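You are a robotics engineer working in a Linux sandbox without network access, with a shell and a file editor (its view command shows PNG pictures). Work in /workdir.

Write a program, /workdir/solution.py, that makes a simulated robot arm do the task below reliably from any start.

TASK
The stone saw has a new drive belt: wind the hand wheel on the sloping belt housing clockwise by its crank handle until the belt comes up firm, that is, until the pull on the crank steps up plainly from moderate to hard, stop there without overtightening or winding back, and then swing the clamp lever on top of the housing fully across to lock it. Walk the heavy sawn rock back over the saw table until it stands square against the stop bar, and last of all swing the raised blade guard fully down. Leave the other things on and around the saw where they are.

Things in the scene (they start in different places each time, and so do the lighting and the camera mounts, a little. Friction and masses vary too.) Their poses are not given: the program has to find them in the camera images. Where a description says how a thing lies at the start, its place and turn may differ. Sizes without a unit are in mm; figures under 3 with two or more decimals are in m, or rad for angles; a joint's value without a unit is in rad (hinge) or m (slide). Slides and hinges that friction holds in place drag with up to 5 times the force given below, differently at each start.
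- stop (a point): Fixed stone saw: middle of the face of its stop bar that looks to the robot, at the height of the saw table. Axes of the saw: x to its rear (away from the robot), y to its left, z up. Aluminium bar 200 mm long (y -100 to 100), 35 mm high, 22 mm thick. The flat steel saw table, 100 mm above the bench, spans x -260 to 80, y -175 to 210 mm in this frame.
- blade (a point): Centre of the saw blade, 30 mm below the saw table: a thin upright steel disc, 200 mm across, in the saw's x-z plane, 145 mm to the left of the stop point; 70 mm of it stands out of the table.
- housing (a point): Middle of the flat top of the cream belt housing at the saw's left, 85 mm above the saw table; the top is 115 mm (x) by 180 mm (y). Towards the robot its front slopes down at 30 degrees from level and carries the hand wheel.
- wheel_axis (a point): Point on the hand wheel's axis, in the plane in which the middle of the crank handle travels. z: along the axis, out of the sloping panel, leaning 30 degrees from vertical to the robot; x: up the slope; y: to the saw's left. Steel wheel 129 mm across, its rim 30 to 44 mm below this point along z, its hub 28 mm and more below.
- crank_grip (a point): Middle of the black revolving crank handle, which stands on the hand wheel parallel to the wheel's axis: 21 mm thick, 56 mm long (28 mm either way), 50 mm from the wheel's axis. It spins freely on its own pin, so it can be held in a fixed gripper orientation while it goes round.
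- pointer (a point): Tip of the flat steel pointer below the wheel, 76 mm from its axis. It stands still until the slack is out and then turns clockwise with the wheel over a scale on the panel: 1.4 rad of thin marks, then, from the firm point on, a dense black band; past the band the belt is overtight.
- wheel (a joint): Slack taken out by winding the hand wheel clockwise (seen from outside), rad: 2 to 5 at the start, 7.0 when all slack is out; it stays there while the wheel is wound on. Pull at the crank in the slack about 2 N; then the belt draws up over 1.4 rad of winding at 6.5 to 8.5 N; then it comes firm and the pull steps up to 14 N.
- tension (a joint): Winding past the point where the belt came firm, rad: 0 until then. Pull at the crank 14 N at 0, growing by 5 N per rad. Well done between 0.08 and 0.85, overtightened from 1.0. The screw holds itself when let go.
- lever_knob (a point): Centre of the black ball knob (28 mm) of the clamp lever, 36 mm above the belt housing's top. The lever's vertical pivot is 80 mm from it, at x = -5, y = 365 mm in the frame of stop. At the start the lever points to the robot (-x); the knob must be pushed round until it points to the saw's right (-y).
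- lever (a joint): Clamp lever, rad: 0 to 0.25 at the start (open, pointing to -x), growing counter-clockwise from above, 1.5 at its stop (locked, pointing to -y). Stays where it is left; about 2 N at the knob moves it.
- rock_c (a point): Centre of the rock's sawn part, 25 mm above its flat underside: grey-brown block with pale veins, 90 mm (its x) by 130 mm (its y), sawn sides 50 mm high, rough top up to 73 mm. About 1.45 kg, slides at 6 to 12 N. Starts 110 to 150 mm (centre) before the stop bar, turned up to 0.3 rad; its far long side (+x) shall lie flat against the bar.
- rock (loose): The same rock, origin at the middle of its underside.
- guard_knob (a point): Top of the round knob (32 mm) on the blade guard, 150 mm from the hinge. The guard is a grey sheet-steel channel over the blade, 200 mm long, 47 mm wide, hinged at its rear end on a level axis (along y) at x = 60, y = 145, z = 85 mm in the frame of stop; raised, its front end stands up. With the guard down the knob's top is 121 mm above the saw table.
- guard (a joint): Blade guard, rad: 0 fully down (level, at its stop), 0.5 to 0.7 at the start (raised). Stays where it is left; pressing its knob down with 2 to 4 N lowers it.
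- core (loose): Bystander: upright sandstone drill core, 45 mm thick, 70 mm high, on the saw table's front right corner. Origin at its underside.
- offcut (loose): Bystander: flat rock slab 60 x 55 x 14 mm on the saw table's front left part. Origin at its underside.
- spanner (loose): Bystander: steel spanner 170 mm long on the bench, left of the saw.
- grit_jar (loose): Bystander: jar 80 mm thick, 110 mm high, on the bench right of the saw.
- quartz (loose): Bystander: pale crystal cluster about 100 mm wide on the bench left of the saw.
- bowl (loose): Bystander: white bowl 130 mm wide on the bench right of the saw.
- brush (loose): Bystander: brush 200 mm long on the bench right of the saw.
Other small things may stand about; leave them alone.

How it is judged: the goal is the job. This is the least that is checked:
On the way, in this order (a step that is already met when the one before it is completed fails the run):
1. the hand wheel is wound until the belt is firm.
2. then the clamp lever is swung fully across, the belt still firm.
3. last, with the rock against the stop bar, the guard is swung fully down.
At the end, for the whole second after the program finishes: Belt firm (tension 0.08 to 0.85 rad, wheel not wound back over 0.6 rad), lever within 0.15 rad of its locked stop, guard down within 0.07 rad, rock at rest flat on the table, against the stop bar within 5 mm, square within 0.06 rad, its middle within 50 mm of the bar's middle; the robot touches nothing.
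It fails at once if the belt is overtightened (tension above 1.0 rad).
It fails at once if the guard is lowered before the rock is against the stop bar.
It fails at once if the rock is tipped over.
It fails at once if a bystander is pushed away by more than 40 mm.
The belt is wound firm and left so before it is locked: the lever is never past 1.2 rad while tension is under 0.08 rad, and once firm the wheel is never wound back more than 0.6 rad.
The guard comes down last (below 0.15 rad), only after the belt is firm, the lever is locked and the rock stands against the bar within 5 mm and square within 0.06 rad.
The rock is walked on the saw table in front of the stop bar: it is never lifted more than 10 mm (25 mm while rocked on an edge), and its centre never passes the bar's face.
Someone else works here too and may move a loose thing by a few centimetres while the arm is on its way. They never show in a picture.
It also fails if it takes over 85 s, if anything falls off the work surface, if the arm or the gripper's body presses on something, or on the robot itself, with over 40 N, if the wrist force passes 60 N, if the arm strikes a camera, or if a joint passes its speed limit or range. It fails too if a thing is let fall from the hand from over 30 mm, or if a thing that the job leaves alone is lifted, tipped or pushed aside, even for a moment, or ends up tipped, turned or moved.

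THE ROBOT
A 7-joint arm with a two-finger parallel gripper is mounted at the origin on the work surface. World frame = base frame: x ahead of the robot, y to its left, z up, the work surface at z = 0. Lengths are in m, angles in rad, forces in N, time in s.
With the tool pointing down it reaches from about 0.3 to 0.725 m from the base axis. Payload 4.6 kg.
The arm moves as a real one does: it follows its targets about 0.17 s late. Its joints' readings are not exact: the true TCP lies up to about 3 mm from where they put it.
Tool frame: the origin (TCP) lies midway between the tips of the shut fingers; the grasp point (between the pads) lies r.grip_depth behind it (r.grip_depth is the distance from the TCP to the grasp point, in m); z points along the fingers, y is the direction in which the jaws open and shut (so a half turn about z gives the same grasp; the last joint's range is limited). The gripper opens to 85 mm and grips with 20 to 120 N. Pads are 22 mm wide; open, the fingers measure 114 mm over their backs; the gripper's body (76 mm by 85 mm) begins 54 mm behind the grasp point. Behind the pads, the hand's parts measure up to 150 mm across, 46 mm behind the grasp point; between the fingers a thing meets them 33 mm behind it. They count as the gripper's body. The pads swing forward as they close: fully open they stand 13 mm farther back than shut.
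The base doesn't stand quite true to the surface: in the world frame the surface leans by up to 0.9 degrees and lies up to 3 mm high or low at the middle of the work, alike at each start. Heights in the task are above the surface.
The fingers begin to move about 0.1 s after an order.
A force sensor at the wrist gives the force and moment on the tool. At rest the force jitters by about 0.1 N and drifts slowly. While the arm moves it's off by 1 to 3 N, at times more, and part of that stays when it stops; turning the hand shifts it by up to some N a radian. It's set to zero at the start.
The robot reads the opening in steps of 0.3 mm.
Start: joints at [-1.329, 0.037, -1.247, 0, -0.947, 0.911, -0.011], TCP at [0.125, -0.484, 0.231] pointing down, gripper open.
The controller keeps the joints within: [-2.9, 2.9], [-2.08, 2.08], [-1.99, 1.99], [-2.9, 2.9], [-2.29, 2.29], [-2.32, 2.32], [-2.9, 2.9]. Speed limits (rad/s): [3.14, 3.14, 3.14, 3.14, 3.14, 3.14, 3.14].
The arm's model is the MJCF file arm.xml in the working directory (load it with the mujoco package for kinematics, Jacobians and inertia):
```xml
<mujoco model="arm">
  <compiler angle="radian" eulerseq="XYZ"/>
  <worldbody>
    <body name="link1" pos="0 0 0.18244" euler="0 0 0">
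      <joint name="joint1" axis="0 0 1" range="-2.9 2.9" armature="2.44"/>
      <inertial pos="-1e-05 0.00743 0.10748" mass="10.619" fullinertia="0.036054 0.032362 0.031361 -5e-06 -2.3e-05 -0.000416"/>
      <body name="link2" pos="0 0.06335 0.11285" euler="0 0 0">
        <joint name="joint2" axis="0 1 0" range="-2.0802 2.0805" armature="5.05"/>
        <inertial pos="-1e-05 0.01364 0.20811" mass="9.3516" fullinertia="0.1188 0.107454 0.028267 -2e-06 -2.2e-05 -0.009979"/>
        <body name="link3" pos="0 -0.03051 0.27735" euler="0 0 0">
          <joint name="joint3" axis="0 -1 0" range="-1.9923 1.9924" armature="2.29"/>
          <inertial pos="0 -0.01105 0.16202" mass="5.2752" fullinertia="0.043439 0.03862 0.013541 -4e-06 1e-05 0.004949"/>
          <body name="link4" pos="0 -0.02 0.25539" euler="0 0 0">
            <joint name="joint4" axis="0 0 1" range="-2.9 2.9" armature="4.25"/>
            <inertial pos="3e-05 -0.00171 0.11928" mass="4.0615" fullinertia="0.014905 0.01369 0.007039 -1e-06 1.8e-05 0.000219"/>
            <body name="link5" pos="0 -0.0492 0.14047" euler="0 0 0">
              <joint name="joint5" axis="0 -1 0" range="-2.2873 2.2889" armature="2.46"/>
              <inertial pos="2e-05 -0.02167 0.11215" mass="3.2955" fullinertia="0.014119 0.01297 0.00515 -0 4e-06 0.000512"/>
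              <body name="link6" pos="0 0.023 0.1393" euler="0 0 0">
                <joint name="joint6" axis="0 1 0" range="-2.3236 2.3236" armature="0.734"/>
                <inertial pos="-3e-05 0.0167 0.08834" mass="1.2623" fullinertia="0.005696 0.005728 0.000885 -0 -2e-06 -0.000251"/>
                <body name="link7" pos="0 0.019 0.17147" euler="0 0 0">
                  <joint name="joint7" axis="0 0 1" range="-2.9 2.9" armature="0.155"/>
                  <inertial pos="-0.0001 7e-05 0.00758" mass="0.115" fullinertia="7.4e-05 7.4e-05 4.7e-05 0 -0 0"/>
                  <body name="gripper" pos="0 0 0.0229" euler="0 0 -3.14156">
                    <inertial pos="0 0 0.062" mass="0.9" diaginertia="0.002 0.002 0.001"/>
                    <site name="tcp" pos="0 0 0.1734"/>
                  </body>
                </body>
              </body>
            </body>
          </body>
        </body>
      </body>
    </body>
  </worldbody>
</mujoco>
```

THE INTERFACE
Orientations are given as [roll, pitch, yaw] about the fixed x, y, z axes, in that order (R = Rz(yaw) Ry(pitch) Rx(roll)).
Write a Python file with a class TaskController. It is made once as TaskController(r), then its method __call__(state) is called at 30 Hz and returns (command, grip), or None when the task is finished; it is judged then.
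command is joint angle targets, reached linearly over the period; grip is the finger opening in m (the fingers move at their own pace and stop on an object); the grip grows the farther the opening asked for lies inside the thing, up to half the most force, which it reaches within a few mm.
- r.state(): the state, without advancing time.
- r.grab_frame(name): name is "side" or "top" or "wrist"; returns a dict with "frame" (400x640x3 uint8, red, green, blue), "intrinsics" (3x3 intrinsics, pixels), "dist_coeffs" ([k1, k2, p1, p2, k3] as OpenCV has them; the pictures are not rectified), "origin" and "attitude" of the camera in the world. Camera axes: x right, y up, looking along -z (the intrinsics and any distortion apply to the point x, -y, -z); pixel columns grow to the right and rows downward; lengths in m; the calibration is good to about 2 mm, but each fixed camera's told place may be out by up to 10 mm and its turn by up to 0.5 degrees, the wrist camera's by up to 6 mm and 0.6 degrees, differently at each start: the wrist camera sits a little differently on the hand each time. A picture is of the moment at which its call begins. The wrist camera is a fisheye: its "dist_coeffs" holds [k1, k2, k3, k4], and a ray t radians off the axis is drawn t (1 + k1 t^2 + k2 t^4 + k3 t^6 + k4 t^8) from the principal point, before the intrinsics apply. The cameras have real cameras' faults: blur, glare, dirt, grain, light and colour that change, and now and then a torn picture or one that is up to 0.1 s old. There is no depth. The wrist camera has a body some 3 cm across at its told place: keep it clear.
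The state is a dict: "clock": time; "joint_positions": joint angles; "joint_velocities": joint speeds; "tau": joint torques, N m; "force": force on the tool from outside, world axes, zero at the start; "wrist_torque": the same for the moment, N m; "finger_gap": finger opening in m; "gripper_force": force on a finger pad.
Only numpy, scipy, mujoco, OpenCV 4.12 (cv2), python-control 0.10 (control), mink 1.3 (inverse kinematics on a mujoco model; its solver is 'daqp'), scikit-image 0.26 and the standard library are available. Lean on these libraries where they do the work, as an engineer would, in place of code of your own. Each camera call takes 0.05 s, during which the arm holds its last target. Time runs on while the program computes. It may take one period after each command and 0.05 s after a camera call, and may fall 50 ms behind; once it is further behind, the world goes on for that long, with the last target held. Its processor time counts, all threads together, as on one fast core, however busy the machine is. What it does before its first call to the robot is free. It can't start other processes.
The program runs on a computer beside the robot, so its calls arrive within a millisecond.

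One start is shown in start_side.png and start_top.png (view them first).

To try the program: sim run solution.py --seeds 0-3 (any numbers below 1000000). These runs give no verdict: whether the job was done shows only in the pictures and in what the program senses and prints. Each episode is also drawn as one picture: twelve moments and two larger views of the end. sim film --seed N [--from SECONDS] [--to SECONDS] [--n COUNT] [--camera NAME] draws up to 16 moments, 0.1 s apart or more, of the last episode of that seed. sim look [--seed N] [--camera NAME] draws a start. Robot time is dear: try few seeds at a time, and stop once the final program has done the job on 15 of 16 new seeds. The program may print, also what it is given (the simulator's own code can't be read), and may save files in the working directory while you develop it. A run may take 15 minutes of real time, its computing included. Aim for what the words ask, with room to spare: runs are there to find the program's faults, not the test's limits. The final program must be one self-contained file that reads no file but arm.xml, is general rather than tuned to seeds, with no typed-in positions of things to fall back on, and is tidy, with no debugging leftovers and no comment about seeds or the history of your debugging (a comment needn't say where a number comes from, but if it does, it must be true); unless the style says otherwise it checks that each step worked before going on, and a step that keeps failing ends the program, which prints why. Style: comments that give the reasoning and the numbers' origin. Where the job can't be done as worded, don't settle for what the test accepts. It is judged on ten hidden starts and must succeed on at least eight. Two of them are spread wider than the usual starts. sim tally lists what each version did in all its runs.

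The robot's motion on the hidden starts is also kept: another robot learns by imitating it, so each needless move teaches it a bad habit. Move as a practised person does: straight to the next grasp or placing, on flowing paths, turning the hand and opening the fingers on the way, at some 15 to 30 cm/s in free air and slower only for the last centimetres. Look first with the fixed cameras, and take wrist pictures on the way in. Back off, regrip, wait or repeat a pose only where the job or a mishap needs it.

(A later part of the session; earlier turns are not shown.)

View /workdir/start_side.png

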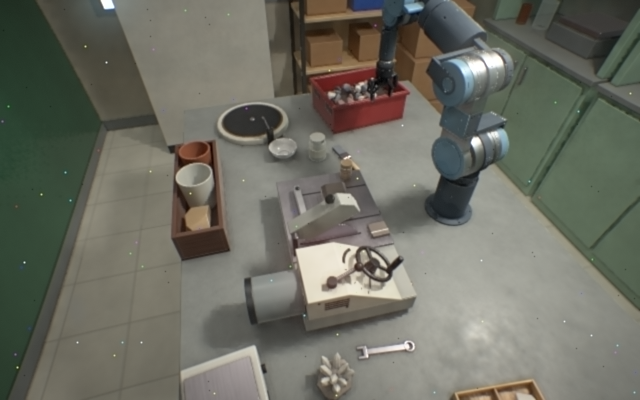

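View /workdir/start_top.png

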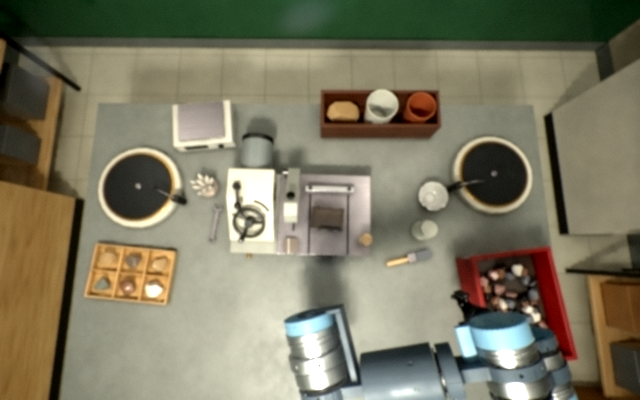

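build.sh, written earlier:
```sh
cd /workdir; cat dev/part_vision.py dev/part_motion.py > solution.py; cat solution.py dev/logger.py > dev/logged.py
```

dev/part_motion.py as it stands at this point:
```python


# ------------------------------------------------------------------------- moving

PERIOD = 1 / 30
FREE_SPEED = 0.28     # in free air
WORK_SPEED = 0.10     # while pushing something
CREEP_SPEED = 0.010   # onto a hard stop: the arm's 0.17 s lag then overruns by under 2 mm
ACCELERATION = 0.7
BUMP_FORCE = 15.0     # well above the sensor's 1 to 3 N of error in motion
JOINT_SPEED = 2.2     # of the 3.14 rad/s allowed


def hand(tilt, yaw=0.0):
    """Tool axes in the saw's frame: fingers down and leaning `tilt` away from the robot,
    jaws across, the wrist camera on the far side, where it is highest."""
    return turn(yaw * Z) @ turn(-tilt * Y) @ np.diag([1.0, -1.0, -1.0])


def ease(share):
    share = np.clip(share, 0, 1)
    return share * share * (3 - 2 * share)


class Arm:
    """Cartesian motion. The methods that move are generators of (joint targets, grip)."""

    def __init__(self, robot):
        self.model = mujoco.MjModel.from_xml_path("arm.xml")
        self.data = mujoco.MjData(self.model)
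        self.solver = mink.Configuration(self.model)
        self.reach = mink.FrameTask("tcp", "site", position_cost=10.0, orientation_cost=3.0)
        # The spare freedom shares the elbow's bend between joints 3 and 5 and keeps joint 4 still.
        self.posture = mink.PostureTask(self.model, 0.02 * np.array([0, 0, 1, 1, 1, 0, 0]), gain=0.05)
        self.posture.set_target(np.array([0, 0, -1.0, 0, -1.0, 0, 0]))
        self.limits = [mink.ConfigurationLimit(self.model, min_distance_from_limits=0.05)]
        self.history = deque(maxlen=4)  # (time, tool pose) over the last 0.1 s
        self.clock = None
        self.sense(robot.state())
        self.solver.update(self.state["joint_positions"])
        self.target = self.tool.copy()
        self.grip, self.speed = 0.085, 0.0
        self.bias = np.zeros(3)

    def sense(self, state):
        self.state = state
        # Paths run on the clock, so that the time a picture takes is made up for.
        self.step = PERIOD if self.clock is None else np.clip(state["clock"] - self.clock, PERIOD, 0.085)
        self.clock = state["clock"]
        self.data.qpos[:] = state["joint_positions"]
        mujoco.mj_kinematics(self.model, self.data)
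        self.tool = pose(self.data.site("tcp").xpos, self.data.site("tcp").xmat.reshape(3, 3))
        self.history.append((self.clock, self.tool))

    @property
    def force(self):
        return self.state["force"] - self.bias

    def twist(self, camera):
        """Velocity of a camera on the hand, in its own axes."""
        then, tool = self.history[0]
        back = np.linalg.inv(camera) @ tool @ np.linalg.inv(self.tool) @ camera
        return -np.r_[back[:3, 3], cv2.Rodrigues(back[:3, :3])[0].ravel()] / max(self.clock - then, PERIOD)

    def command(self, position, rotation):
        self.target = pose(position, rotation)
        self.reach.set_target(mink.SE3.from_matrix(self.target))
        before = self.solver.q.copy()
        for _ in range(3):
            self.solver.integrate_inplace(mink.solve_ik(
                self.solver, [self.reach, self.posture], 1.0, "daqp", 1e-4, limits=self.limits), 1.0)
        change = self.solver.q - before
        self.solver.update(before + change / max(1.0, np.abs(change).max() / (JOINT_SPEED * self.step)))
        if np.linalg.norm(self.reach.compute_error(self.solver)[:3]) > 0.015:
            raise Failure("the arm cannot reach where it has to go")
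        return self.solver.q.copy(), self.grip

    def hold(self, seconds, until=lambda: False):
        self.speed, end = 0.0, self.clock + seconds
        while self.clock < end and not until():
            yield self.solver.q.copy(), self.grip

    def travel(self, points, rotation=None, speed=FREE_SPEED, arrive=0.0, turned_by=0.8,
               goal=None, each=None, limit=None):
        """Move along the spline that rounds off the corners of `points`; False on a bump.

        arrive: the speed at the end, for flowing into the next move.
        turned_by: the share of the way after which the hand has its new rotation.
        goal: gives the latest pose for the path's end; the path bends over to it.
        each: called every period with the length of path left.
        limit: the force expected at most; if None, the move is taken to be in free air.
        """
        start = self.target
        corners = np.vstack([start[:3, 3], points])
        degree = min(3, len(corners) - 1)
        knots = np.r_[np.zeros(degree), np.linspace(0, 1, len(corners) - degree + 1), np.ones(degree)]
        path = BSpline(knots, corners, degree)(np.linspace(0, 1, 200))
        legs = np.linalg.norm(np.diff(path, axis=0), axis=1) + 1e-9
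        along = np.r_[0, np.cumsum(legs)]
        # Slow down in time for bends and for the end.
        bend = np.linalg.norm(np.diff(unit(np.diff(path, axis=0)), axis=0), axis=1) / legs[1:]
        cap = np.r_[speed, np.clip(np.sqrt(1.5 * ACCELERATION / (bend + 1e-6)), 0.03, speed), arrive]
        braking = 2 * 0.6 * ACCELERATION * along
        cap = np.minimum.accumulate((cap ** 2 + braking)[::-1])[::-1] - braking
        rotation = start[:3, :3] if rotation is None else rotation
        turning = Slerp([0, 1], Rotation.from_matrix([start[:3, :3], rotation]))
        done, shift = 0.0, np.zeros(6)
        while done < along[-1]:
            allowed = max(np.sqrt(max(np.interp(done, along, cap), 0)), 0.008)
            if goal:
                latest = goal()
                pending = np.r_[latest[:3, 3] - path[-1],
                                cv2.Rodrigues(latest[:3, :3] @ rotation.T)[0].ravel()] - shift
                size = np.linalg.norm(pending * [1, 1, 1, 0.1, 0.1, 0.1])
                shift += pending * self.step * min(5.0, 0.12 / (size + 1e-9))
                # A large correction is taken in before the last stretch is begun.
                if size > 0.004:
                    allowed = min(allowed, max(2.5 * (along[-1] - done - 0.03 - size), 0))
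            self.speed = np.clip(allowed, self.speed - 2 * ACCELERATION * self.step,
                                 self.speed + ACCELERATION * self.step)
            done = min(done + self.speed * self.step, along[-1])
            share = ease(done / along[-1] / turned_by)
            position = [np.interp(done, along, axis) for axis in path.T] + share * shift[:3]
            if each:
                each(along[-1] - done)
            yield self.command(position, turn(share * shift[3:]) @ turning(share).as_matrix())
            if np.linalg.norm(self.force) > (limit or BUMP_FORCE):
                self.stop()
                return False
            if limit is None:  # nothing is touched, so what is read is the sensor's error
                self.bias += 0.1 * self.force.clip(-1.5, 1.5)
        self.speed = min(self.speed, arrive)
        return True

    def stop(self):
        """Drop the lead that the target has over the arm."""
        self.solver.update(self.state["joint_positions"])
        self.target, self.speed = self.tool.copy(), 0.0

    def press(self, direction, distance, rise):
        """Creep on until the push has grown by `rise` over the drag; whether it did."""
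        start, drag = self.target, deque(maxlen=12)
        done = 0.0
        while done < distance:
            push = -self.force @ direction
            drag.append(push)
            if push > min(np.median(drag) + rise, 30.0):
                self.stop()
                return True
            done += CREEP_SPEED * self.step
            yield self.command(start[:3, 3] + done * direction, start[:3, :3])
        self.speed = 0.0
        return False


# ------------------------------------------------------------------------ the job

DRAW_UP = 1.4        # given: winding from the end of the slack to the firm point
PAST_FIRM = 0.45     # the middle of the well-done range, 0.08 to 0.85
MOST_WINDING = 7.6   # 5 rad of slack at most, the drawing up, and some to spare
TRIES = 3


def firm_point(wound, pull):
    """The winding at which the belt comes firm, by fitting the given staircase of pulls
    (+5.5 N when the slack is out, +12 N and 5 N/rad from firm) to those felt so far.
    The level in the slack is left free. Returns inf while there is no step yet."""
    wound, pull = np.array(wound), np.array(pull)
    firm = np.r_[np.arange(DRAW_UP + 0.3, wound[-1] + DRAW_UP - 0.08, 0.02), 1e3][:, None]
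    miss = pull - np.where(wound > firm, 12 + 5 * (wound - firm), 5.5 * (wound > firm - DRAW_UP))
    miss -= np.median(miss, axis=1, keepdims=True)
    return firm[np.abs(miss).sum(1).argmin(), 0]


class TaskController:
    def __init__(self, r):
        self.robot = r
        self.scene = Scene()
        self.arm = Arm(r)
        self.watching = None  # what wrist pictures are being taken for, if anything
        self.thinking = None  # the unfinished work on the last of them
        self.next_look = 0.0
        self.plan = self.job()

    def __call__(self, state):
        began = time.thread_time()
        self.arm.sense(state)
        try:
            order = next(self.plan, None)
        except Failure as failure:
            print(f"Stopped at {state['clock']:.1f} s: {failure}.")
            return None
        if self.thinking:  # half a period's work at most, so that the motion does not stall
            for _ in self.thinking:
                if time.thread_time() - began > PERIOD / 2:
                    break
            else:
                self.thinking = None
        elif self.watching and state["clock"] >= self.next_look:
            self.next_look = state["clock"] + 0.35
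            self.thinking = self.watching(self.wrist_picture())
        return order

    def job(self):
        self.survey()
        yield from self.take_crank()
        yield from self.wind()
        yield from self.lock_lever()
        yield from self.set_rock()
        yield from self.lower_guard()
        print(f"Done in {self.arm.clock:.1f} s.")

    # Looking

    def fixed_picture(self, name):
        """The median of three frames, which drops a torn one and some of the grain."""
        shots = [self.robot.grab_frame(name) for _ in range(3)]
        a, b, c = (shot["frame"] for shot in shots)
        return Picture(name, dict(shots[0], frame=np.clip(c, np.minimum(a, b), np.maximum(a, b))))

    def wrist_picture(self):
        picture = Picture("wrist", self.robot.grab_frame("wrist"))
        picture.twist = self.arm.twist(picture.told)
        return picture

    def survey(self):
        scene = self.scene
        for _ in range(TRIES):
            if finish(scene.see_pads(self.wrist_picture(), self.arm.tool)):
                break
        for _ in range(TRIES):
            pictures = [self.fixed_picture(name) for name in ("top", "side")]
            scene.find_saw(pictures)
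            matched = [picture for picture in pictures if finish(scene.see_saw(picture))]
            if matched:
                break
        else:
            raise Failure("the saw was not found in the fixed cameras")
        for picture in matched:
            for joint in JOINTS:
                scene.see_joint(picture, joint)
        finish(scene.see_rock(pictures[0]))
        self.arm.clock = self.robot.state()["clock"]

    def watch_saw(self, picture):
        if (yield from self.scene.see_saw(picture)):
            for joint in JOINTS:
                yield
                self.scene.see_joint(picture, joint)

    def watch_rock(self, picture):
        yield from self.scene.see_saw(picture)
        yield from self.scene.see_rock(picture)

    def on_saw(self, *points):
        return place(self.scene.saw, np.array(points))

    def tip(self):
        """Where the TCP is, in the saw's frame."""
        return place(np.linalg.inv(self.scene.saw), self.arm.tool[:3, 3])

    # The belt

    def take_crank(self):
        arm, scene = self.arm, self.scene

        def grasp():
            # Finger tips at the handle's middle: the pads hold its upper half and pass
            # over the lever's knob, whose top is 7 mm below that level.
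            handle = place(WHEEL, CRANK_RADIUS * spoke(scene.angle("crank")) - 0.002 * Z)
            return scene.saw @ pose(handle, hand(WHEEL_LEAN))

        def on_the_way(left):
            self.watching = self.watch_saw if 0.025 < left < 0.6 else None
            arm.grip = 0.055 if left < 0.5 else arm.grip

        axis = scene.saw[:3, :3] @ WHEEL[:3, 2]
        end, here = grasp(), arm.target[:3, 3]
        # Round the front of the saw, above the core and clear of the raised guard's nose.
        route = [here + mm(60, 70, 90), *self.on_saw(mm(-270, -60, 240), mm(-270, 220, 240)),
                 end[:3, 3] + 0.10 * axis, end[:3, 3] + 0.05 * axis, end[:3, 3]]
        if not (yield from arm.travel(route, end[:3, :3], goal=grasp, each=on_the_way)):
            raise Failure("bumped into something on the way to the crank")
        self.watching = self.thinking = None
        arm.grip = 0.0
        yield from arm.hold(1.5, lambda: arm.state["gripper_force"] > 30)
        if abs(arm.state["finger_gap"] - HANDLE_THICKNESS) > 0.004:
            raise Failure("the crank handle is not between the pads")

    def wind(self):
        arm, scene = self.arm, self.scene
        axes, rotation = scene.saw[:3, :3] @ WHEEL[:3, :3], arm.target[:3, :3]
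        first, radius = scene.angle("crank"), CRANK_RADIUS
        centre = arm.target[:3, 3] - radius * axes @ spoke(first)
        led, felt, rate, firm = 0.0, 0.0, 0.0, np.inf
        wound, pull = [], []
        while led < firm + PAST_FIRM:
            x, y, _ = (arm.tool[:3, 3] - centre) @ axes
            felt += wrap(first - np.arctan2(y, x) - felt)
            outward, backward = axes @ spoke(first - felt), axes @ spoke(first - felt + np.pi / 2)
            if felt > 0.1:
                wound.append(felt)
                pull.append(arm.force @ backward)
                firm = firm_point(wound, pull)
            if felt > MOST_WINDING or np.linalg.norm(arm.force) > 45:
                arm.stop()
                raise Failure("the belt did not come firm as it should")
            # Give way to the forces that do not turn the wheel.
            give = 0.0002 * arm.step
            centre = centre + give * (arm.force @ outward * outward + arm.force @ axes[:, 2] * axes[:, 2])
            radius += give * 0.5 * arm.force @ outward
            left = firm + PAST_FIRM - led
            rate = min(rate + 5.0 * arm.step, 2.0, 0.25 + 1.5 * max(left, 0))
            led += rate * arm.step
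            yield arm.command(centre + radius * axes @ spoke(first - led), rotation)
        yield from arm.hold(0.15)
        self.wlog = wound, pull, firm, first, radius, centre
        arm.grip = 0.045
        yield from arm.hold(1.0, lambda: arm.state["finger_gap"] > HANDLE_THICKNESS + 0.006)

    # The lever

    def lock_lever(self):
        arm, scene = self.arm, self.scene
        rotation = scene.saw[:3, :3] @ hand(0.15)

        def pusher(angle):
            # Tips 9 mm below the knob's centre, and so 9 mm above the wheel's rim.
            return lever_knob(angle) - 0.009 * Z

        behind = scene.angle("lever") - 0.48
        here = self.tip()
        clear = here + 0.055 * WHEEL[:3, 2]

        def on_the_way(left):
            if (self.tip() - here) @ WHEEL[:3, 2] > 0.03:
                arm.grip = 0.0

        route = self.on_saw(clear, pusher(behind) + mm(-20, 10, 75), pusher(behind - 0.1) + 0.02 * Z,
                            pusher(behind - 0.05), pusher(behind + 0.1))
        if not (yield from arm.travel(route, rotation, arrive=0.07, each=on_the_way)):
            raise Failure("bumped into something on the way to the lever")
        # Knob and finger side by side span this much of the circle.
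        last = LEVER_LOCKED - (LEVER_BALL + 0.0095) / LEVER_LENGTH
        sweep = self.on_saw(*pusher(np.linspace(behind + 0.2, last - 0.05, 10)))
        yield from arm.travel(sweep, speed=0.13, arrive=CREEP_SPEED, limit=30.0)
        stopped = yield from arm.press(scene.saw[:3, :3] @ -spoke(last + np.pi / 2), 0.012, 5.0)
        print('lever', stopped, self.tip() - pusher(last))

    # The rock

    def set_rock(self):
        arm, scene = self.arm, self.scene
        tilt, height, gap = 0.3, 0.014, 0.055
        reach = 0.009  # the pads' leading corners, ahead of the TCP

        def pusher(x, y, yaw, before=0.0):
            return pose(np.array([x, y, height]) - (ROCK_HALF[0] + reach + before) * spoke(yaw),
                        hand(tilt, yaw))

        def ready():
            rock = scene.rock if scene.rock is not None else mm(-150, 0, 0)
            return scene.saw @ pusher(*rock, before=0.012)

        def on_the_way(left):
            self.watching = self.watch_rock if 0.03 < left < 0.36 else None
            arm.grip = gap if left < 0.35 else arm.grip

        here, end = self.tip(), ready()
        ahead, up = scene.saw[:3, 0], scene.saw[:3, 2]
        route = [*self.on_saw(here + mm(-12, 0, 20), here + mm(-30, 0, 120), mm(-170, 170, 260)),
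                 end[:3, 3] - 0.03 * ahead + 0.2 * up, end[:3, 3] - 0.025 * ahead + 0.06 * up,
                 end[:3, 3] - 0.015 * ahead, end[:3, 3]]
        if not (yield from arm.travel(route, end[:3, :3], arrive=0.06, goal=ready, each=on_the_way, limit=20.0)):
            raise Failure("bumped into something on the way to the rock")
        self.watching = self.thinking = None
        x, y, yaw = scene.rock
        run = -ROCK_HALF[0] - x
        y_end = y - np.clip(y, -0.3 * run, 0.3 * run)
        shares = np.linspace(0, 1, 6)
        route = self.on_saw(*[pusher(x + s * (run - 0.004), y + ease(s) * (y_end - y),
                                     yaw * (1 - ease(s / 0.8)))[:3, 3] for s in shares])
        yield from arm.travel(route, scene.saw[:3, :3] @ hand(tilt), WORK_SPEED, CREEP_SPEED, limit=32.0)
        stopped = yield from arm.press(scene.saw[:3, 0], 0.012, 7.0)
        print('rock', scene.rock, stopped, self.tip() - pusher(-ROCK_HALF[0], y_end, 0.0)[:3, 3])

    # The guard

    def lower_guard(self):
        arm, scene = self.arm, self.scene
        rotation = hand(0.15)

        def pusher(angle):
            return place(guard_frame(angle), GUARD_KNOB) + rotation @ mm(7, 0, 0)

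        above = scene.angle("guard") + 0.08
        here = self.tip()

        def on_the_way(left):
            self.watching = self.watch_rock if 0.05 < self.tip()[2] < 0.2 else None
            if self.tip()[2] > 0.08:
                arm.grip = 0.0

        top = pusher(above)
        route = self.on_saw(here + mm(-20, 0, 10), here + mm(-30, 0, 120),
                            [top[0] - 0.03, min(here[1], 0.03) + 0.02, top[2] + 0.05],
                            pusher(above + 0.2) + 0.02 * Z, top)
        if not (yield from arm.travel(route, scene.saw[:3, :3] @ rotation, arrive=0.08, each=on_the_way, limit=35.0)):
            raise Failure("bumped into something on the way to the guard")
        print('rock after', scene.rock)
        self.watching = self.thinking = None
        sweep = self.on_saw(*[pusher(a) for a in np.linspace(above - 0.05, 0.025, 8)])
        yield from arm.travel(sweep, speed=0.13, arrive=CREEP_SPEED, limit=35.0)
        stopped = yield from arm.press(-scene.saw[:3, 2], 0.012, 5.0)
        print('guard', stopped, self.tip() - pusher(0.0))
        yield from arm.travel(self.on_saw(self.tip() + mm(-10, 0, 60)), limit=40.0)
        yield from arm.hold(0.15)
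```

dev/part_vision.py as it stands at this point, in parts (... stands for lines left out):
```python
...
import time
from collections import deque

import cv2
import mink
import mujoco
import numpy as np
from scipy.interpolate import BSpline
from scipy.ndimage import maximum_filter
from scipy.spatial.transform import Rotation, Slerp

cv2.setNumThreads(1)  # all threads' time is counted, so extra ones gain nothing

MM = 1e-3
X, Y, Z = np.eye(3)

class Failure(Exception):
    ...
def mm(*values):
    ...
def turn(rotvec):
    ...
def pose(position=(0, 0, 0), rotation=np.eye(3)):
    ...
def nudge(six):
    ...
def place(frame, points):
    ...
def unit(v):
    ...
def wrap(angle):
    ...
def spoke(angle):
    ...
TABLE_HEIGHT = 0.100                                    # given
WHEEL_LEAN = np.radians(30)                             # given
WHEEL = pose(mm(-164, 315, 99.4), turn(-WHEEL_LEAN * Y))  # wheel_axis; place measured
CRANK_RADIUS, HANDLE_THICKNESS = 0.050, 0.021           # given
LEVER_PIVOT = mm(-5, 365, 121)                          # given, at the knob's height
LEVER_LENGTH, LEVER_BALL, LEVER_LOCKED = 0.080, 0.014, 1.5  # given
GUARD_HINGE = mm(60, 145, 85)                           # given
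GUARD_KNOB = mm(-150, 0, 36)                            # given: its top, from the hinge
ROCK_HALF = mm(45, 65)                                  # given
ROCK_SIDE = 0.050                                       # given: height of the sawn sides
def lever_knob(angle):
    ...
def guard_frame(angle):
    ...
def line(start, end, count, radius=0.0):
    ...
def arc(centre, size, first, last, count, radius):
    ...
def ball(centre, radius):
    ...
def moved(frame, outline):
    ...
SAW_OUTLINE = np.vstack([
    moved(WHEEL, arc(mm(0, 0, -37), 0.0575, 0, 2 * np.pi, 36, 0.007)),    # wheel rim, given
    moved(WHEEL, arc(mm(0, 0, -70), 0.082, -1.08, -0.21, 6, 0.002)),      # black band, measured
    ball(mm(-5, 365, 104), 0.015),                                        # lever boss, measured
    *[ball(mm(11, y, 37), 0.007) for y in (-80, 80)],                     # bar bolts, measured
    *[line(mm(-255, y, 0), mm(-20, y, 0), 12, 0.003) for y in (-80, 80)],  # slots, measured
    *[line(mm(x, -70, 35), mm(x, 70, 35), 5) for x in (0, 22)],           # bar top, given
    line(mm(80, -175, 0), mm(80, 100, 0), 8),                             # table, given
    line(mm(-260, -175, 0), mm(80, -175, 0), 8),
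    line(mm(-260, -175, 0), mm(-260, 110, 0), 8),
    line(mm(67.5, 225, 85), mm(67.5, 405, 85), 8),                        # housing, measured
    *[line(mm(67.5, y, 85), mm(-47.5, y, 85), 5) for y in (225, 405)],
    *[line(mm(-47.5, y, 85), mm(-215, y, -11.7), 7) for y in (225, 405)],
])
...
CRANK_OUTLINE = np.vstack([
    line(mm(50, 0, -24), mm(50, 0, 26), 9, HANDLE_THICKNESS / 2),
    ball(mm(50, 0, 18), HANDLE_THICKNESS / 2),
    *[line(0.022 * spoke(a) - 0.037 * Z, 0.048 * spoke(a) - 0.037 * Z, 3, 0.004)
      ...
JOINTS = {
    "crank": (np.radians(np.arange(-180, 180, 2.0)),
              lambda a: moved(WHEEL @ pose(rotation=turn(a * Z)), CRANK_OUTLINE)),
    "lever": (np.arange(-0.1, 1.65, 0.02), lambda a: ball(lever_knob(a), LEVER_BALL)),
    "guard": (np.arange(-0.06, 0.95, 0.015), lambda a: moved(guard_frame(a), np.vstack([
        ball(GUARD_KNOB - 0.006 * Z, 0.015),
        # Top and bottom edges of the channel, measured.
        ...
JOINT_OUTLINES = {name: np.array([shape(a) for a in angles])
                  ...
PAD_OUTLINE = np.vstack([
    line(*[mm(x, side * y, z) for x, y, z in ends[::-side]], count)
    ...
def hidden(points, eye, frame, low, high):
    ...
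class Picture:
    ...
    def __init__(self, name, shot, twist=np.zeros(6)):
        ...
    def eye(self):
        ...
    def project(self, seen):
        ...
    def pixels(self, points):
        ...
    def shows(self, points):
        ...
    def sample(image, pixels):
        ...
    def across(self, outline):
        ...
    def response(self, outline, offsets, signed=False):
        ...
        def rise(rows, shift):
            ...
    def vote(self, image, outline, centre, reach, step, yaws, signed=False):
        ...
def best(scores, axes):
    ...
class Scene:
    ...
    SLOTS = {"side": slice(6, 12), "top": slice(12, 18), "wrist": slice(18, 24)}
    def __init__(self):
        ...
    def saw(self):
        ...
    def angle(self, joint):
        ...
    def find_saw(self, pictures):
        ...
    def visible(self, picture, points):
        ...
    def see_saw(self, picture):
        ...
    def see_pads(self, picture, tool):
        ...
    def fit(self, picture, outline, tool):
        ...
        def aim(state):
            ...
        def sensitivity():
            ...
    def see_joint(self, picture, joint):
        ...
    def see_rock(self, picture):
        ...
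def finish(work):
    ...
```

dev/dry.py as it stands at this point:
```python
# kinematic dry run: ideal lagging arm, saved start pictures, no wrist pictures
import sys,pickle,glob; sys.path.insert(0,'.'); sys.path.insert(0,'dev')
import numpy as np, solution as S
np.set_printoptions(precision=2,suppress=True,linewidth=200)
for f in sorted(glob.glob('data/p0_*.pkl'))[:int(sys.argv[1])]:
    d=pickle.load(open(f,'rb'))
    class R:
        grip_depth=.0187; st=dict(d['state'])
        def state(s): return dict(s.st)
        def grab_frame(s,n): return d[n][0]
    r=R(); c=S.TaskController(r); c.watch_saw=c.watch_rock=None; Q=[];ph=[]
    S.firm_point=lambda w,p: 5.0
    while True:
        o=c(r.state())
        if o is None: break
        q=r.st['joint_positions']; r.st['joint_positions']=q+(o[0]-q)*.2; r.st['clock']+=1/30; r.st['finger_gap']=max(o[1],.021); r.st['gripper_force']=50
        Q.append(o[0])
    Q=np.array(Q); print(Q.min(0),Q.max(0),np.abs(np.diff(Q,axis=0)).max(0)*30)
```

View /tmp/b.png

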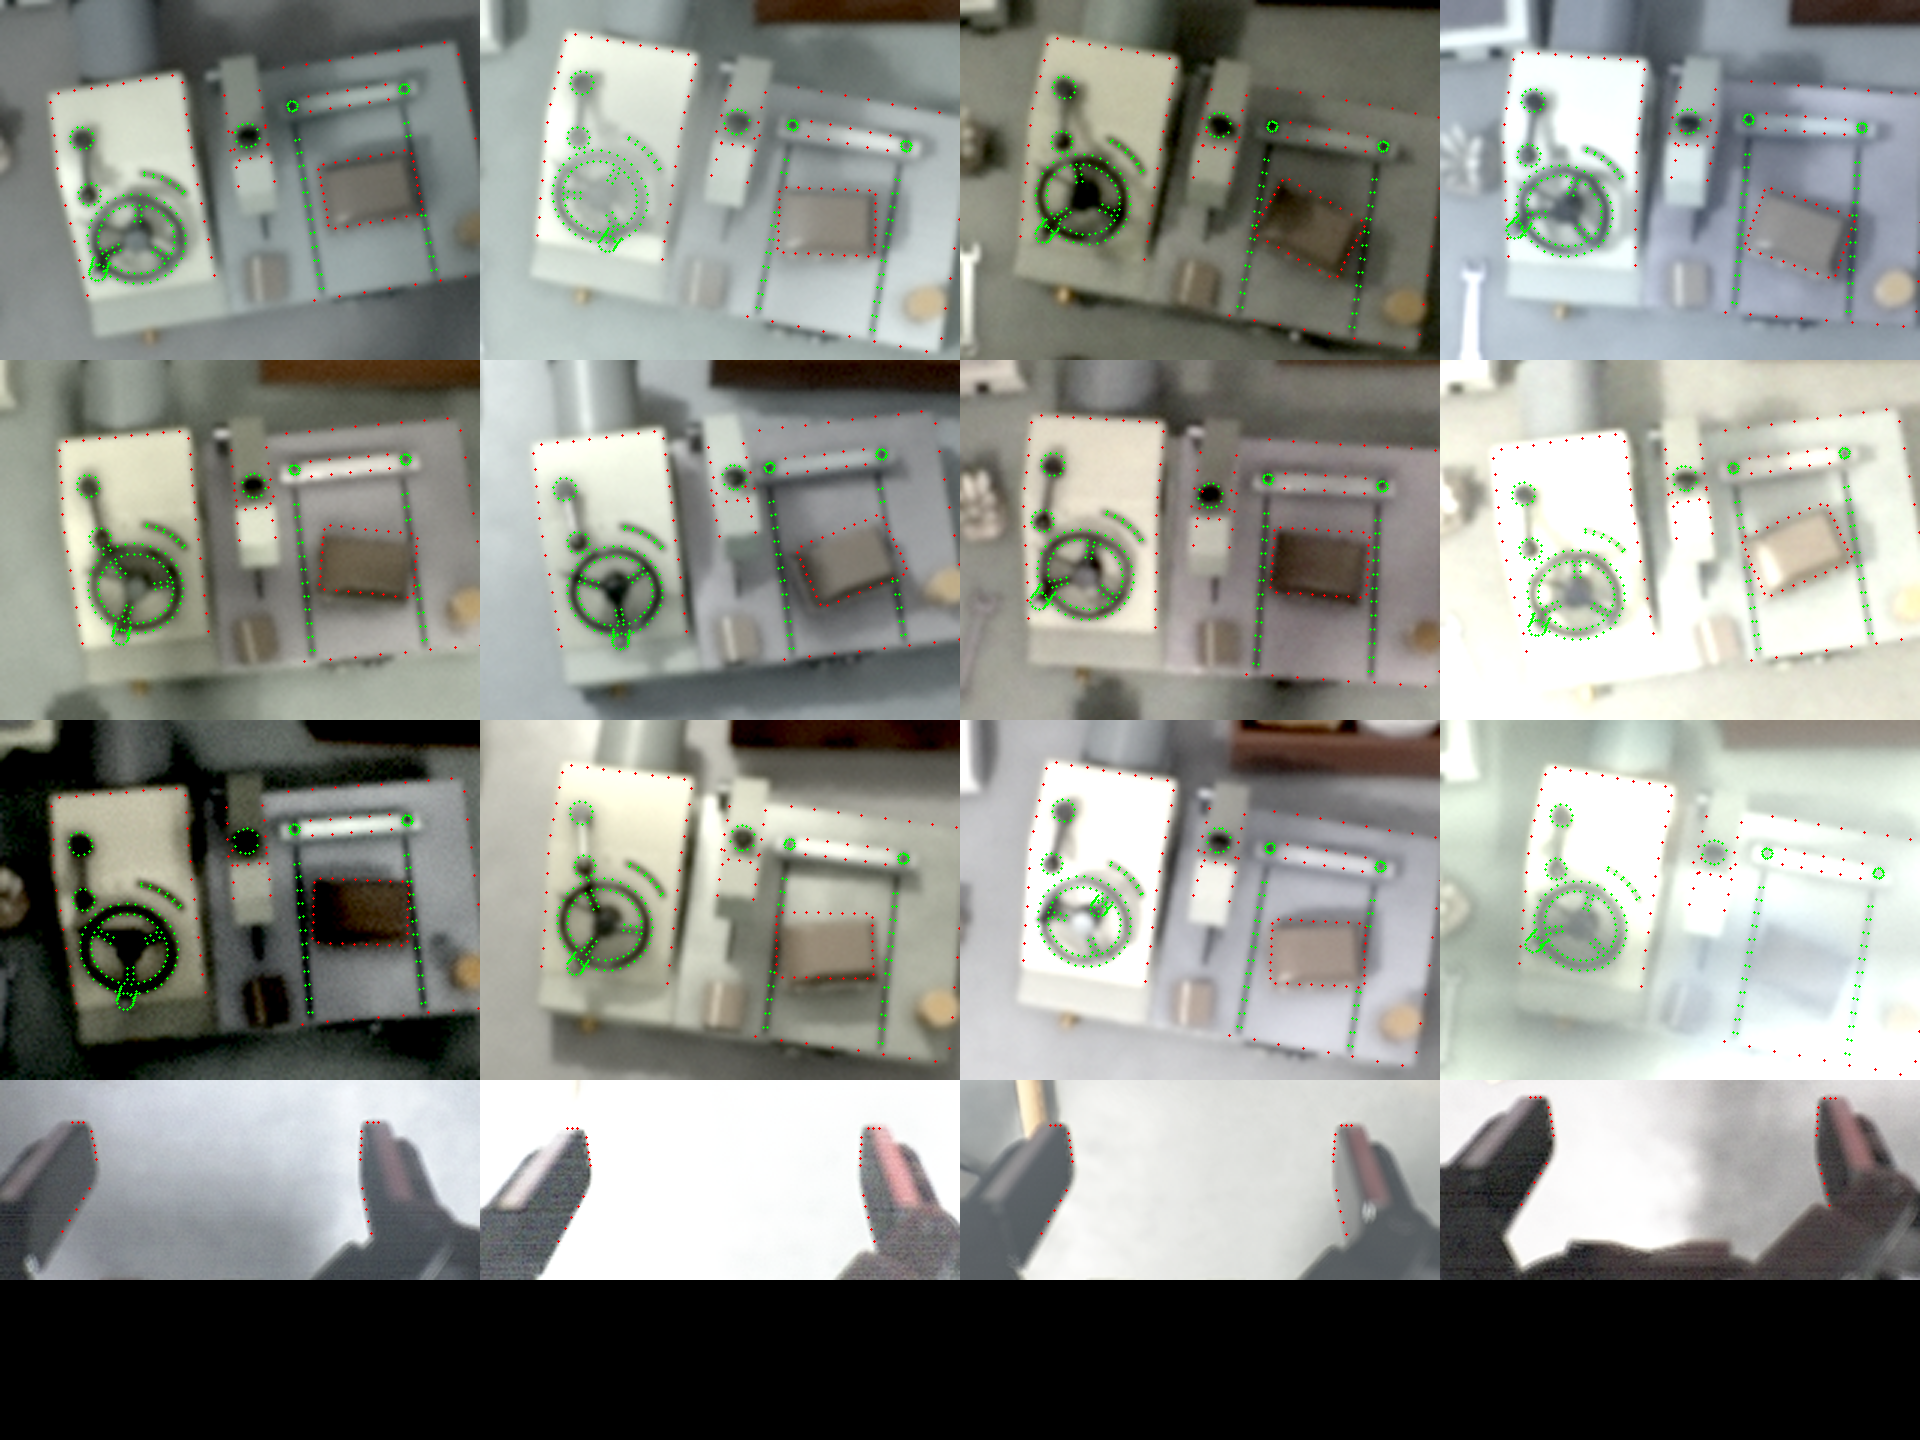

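```bash
cd /workdir; python - <<'E'
s=open('dev/part_motion.py').read()
s=s.replace("goal=None, each=None, limit=None):","via=None, goal=None, each=None, limit=None):")
s=s.replace("""        turning = Slerp([0, 1], Rotation.from_matrix([start[:3, :3], rotation]))
""","""        whole = Rotation.from_matrix(rotation @ start[:3, :3].T).as_rotvec()
        half = whole / 2 if via is None else Rotation.from_matrix(via @ start[:3, :3].T).as_rotvec()
""")
s=s.replace("""            yield self.command(position, turn(share * shift[3:]) @ turning(share).as_matrix())
""","""            turned = turn(2 * share * (1 - share) * half + share ** 2 * whole)
            yield self.command(position, turn(share * shift[3:]) @ turned @ start[:3, :3])
""")
s=s.replace("""        goal: gives""","""        via: a rotation that the hand's turning bends towards on the way.
        goal: gives""")
s=s.replace("mm(-270, -60, 240), mm(-270, 220, 240)","mm(-220, -80, 260), mm(-220, 200, 260)")
s=s.replace("arm.travel(route, end[:3, :3], goal=grasp, each=on_the_way)","arm.travel(route, end[:3, :3], turned_by=0.95, via=scene.saw[:3, :3] @ hand(-0.3, -0.4), goal=grasp, each=on_the_way)")
open('dev/part_motion.py','w').write(s)
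E
sed -i 's/import Rotation, Slerp/import Rotation/' dev/part_vision.py
sed -i "s/r.st\['gripper_force'\]=50/r.st['gripper_force']=50*(o[1]<.02)/" dev/dry.py
sh dev/build.sh; python dev/dry.py 12 | grep -E "^\[|Stop|Done"
```

```text
Done in 20.6 s.
[-1.33 -0.72 -1.94 -0.43 -1.66 -0.2  -0.59] [ 1.13  0.16 -0.96  0.17 -0.96  1.13  0.91] [1.61 1.51 1.6  0.82 0.76 1.35 1.04]
Done in 20.5 s.
[-1.33 -0.45 -1.79 -0.44 -1.37  0.02 -0.28] [ 0.82  0.52 -0.68  0.08 -0.78  1.14  1.04] [1.16 1.45 1.69 0.63 0.98 1.72 0.78]
Done in 20.8 s.
[-1.33 -0.54 -1.86 -0.47 -1.4   0.01 -0.04] [ 0.98  0.45 -0.75  0.04 -0.84  1.12  1.09] [1.18 1.36 1.65 0.79 0.91 1.6  1.01]
Done in 21.3 s.
[-1.33 -0.49 -1.83 -0.46 -1.38  0.02 -0.01] [ 1.    0.63 -0.58  0.04 -0.71  1.17  1.09] [1.01 1.39 1.76 0.82 1.1  1.89 0.95]
Done in 20.6 s.
[-1.33 -0.71 -1.93 -0.28 -1.45 -0.12 -0.54] [ 0.69  0.37 -0.71  0.15 -0.81  1.19  0.58] [1.28 1.55 1.61 0.61 0.78 1.53 0.93]
Done in 20.8 s.
[-1.33 -0.77 -1.94 -0.18 -1.44 -0.13 -1.13] [ 0.49  0.48 -0.57  0.27 -0.7   1.24  0.35] [0.98 1.47 1.5  0.44 0.74 1.51 0.92]
Done in 20.6 s.
[-1.33 -0.47 -1.81 -0.45 -1.38  0.01 -0.16] [ 1.01  0.46 -0.78  0.05 -0.86  1.12  1.03] [1.18 1.38 1.66 0.78 0.91 1.62 0.94]
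Done in 20.9 s.
[-1.33 -0.57 -1.9  -0.39 -1.43 -0.06 -0.93] [ 0.99  0.33 -0.74  0.25 -0.83  1.14  0.83] [1.29 1.49 1.68 0.72 0.83 1.55 1.12]
Done in 20.7 s.
[-1.33 -0.62 -1.84 -0.36 -1.41 -0.07 -0.38] [ 0.88  0.39 -0.67  0.11 -0.78  1.16  0.77] [1.24 1.46 1.6  0.59 0.83 1.54 0.88]
Done in 20.6 s.
[-1.33 -0.5  -1.81 -0.4  -1.39 -0.06 -0.51] [ 0.78  0.42 -0.66  0.15 -0.77  1.16  0.85] [1.2  1.48 1.69 0.62 0.87 1.64 0.82]
Done in 20.7 s.
[-1.33 -0.33 -1.69 -0.41 -1.33 -0.01 -0.4 ] [ 0.74  0.62 -0.52  0.12 -0.65  1.28  0.91] [0.98 1.62 1.93 0.65 1.18 2.2  0.76]
Traceback (most recent call last):
  File "/workdir/dev/dry.py", line 14, in <module>
    o=c(r.state())
  File "/workdir/solution.py", line 679, in __call__
    order = next(self.plan, None)
  File "/workdir/solution.py", line 699, in job
    yield from self.set_rock()
  File "/workdir/solution.py", line 867, in set_rock
    x, y, yaw = scene.rock
    ^^^^^^^^^
TypeError: cannot unpack non-iterable NoneType object
```

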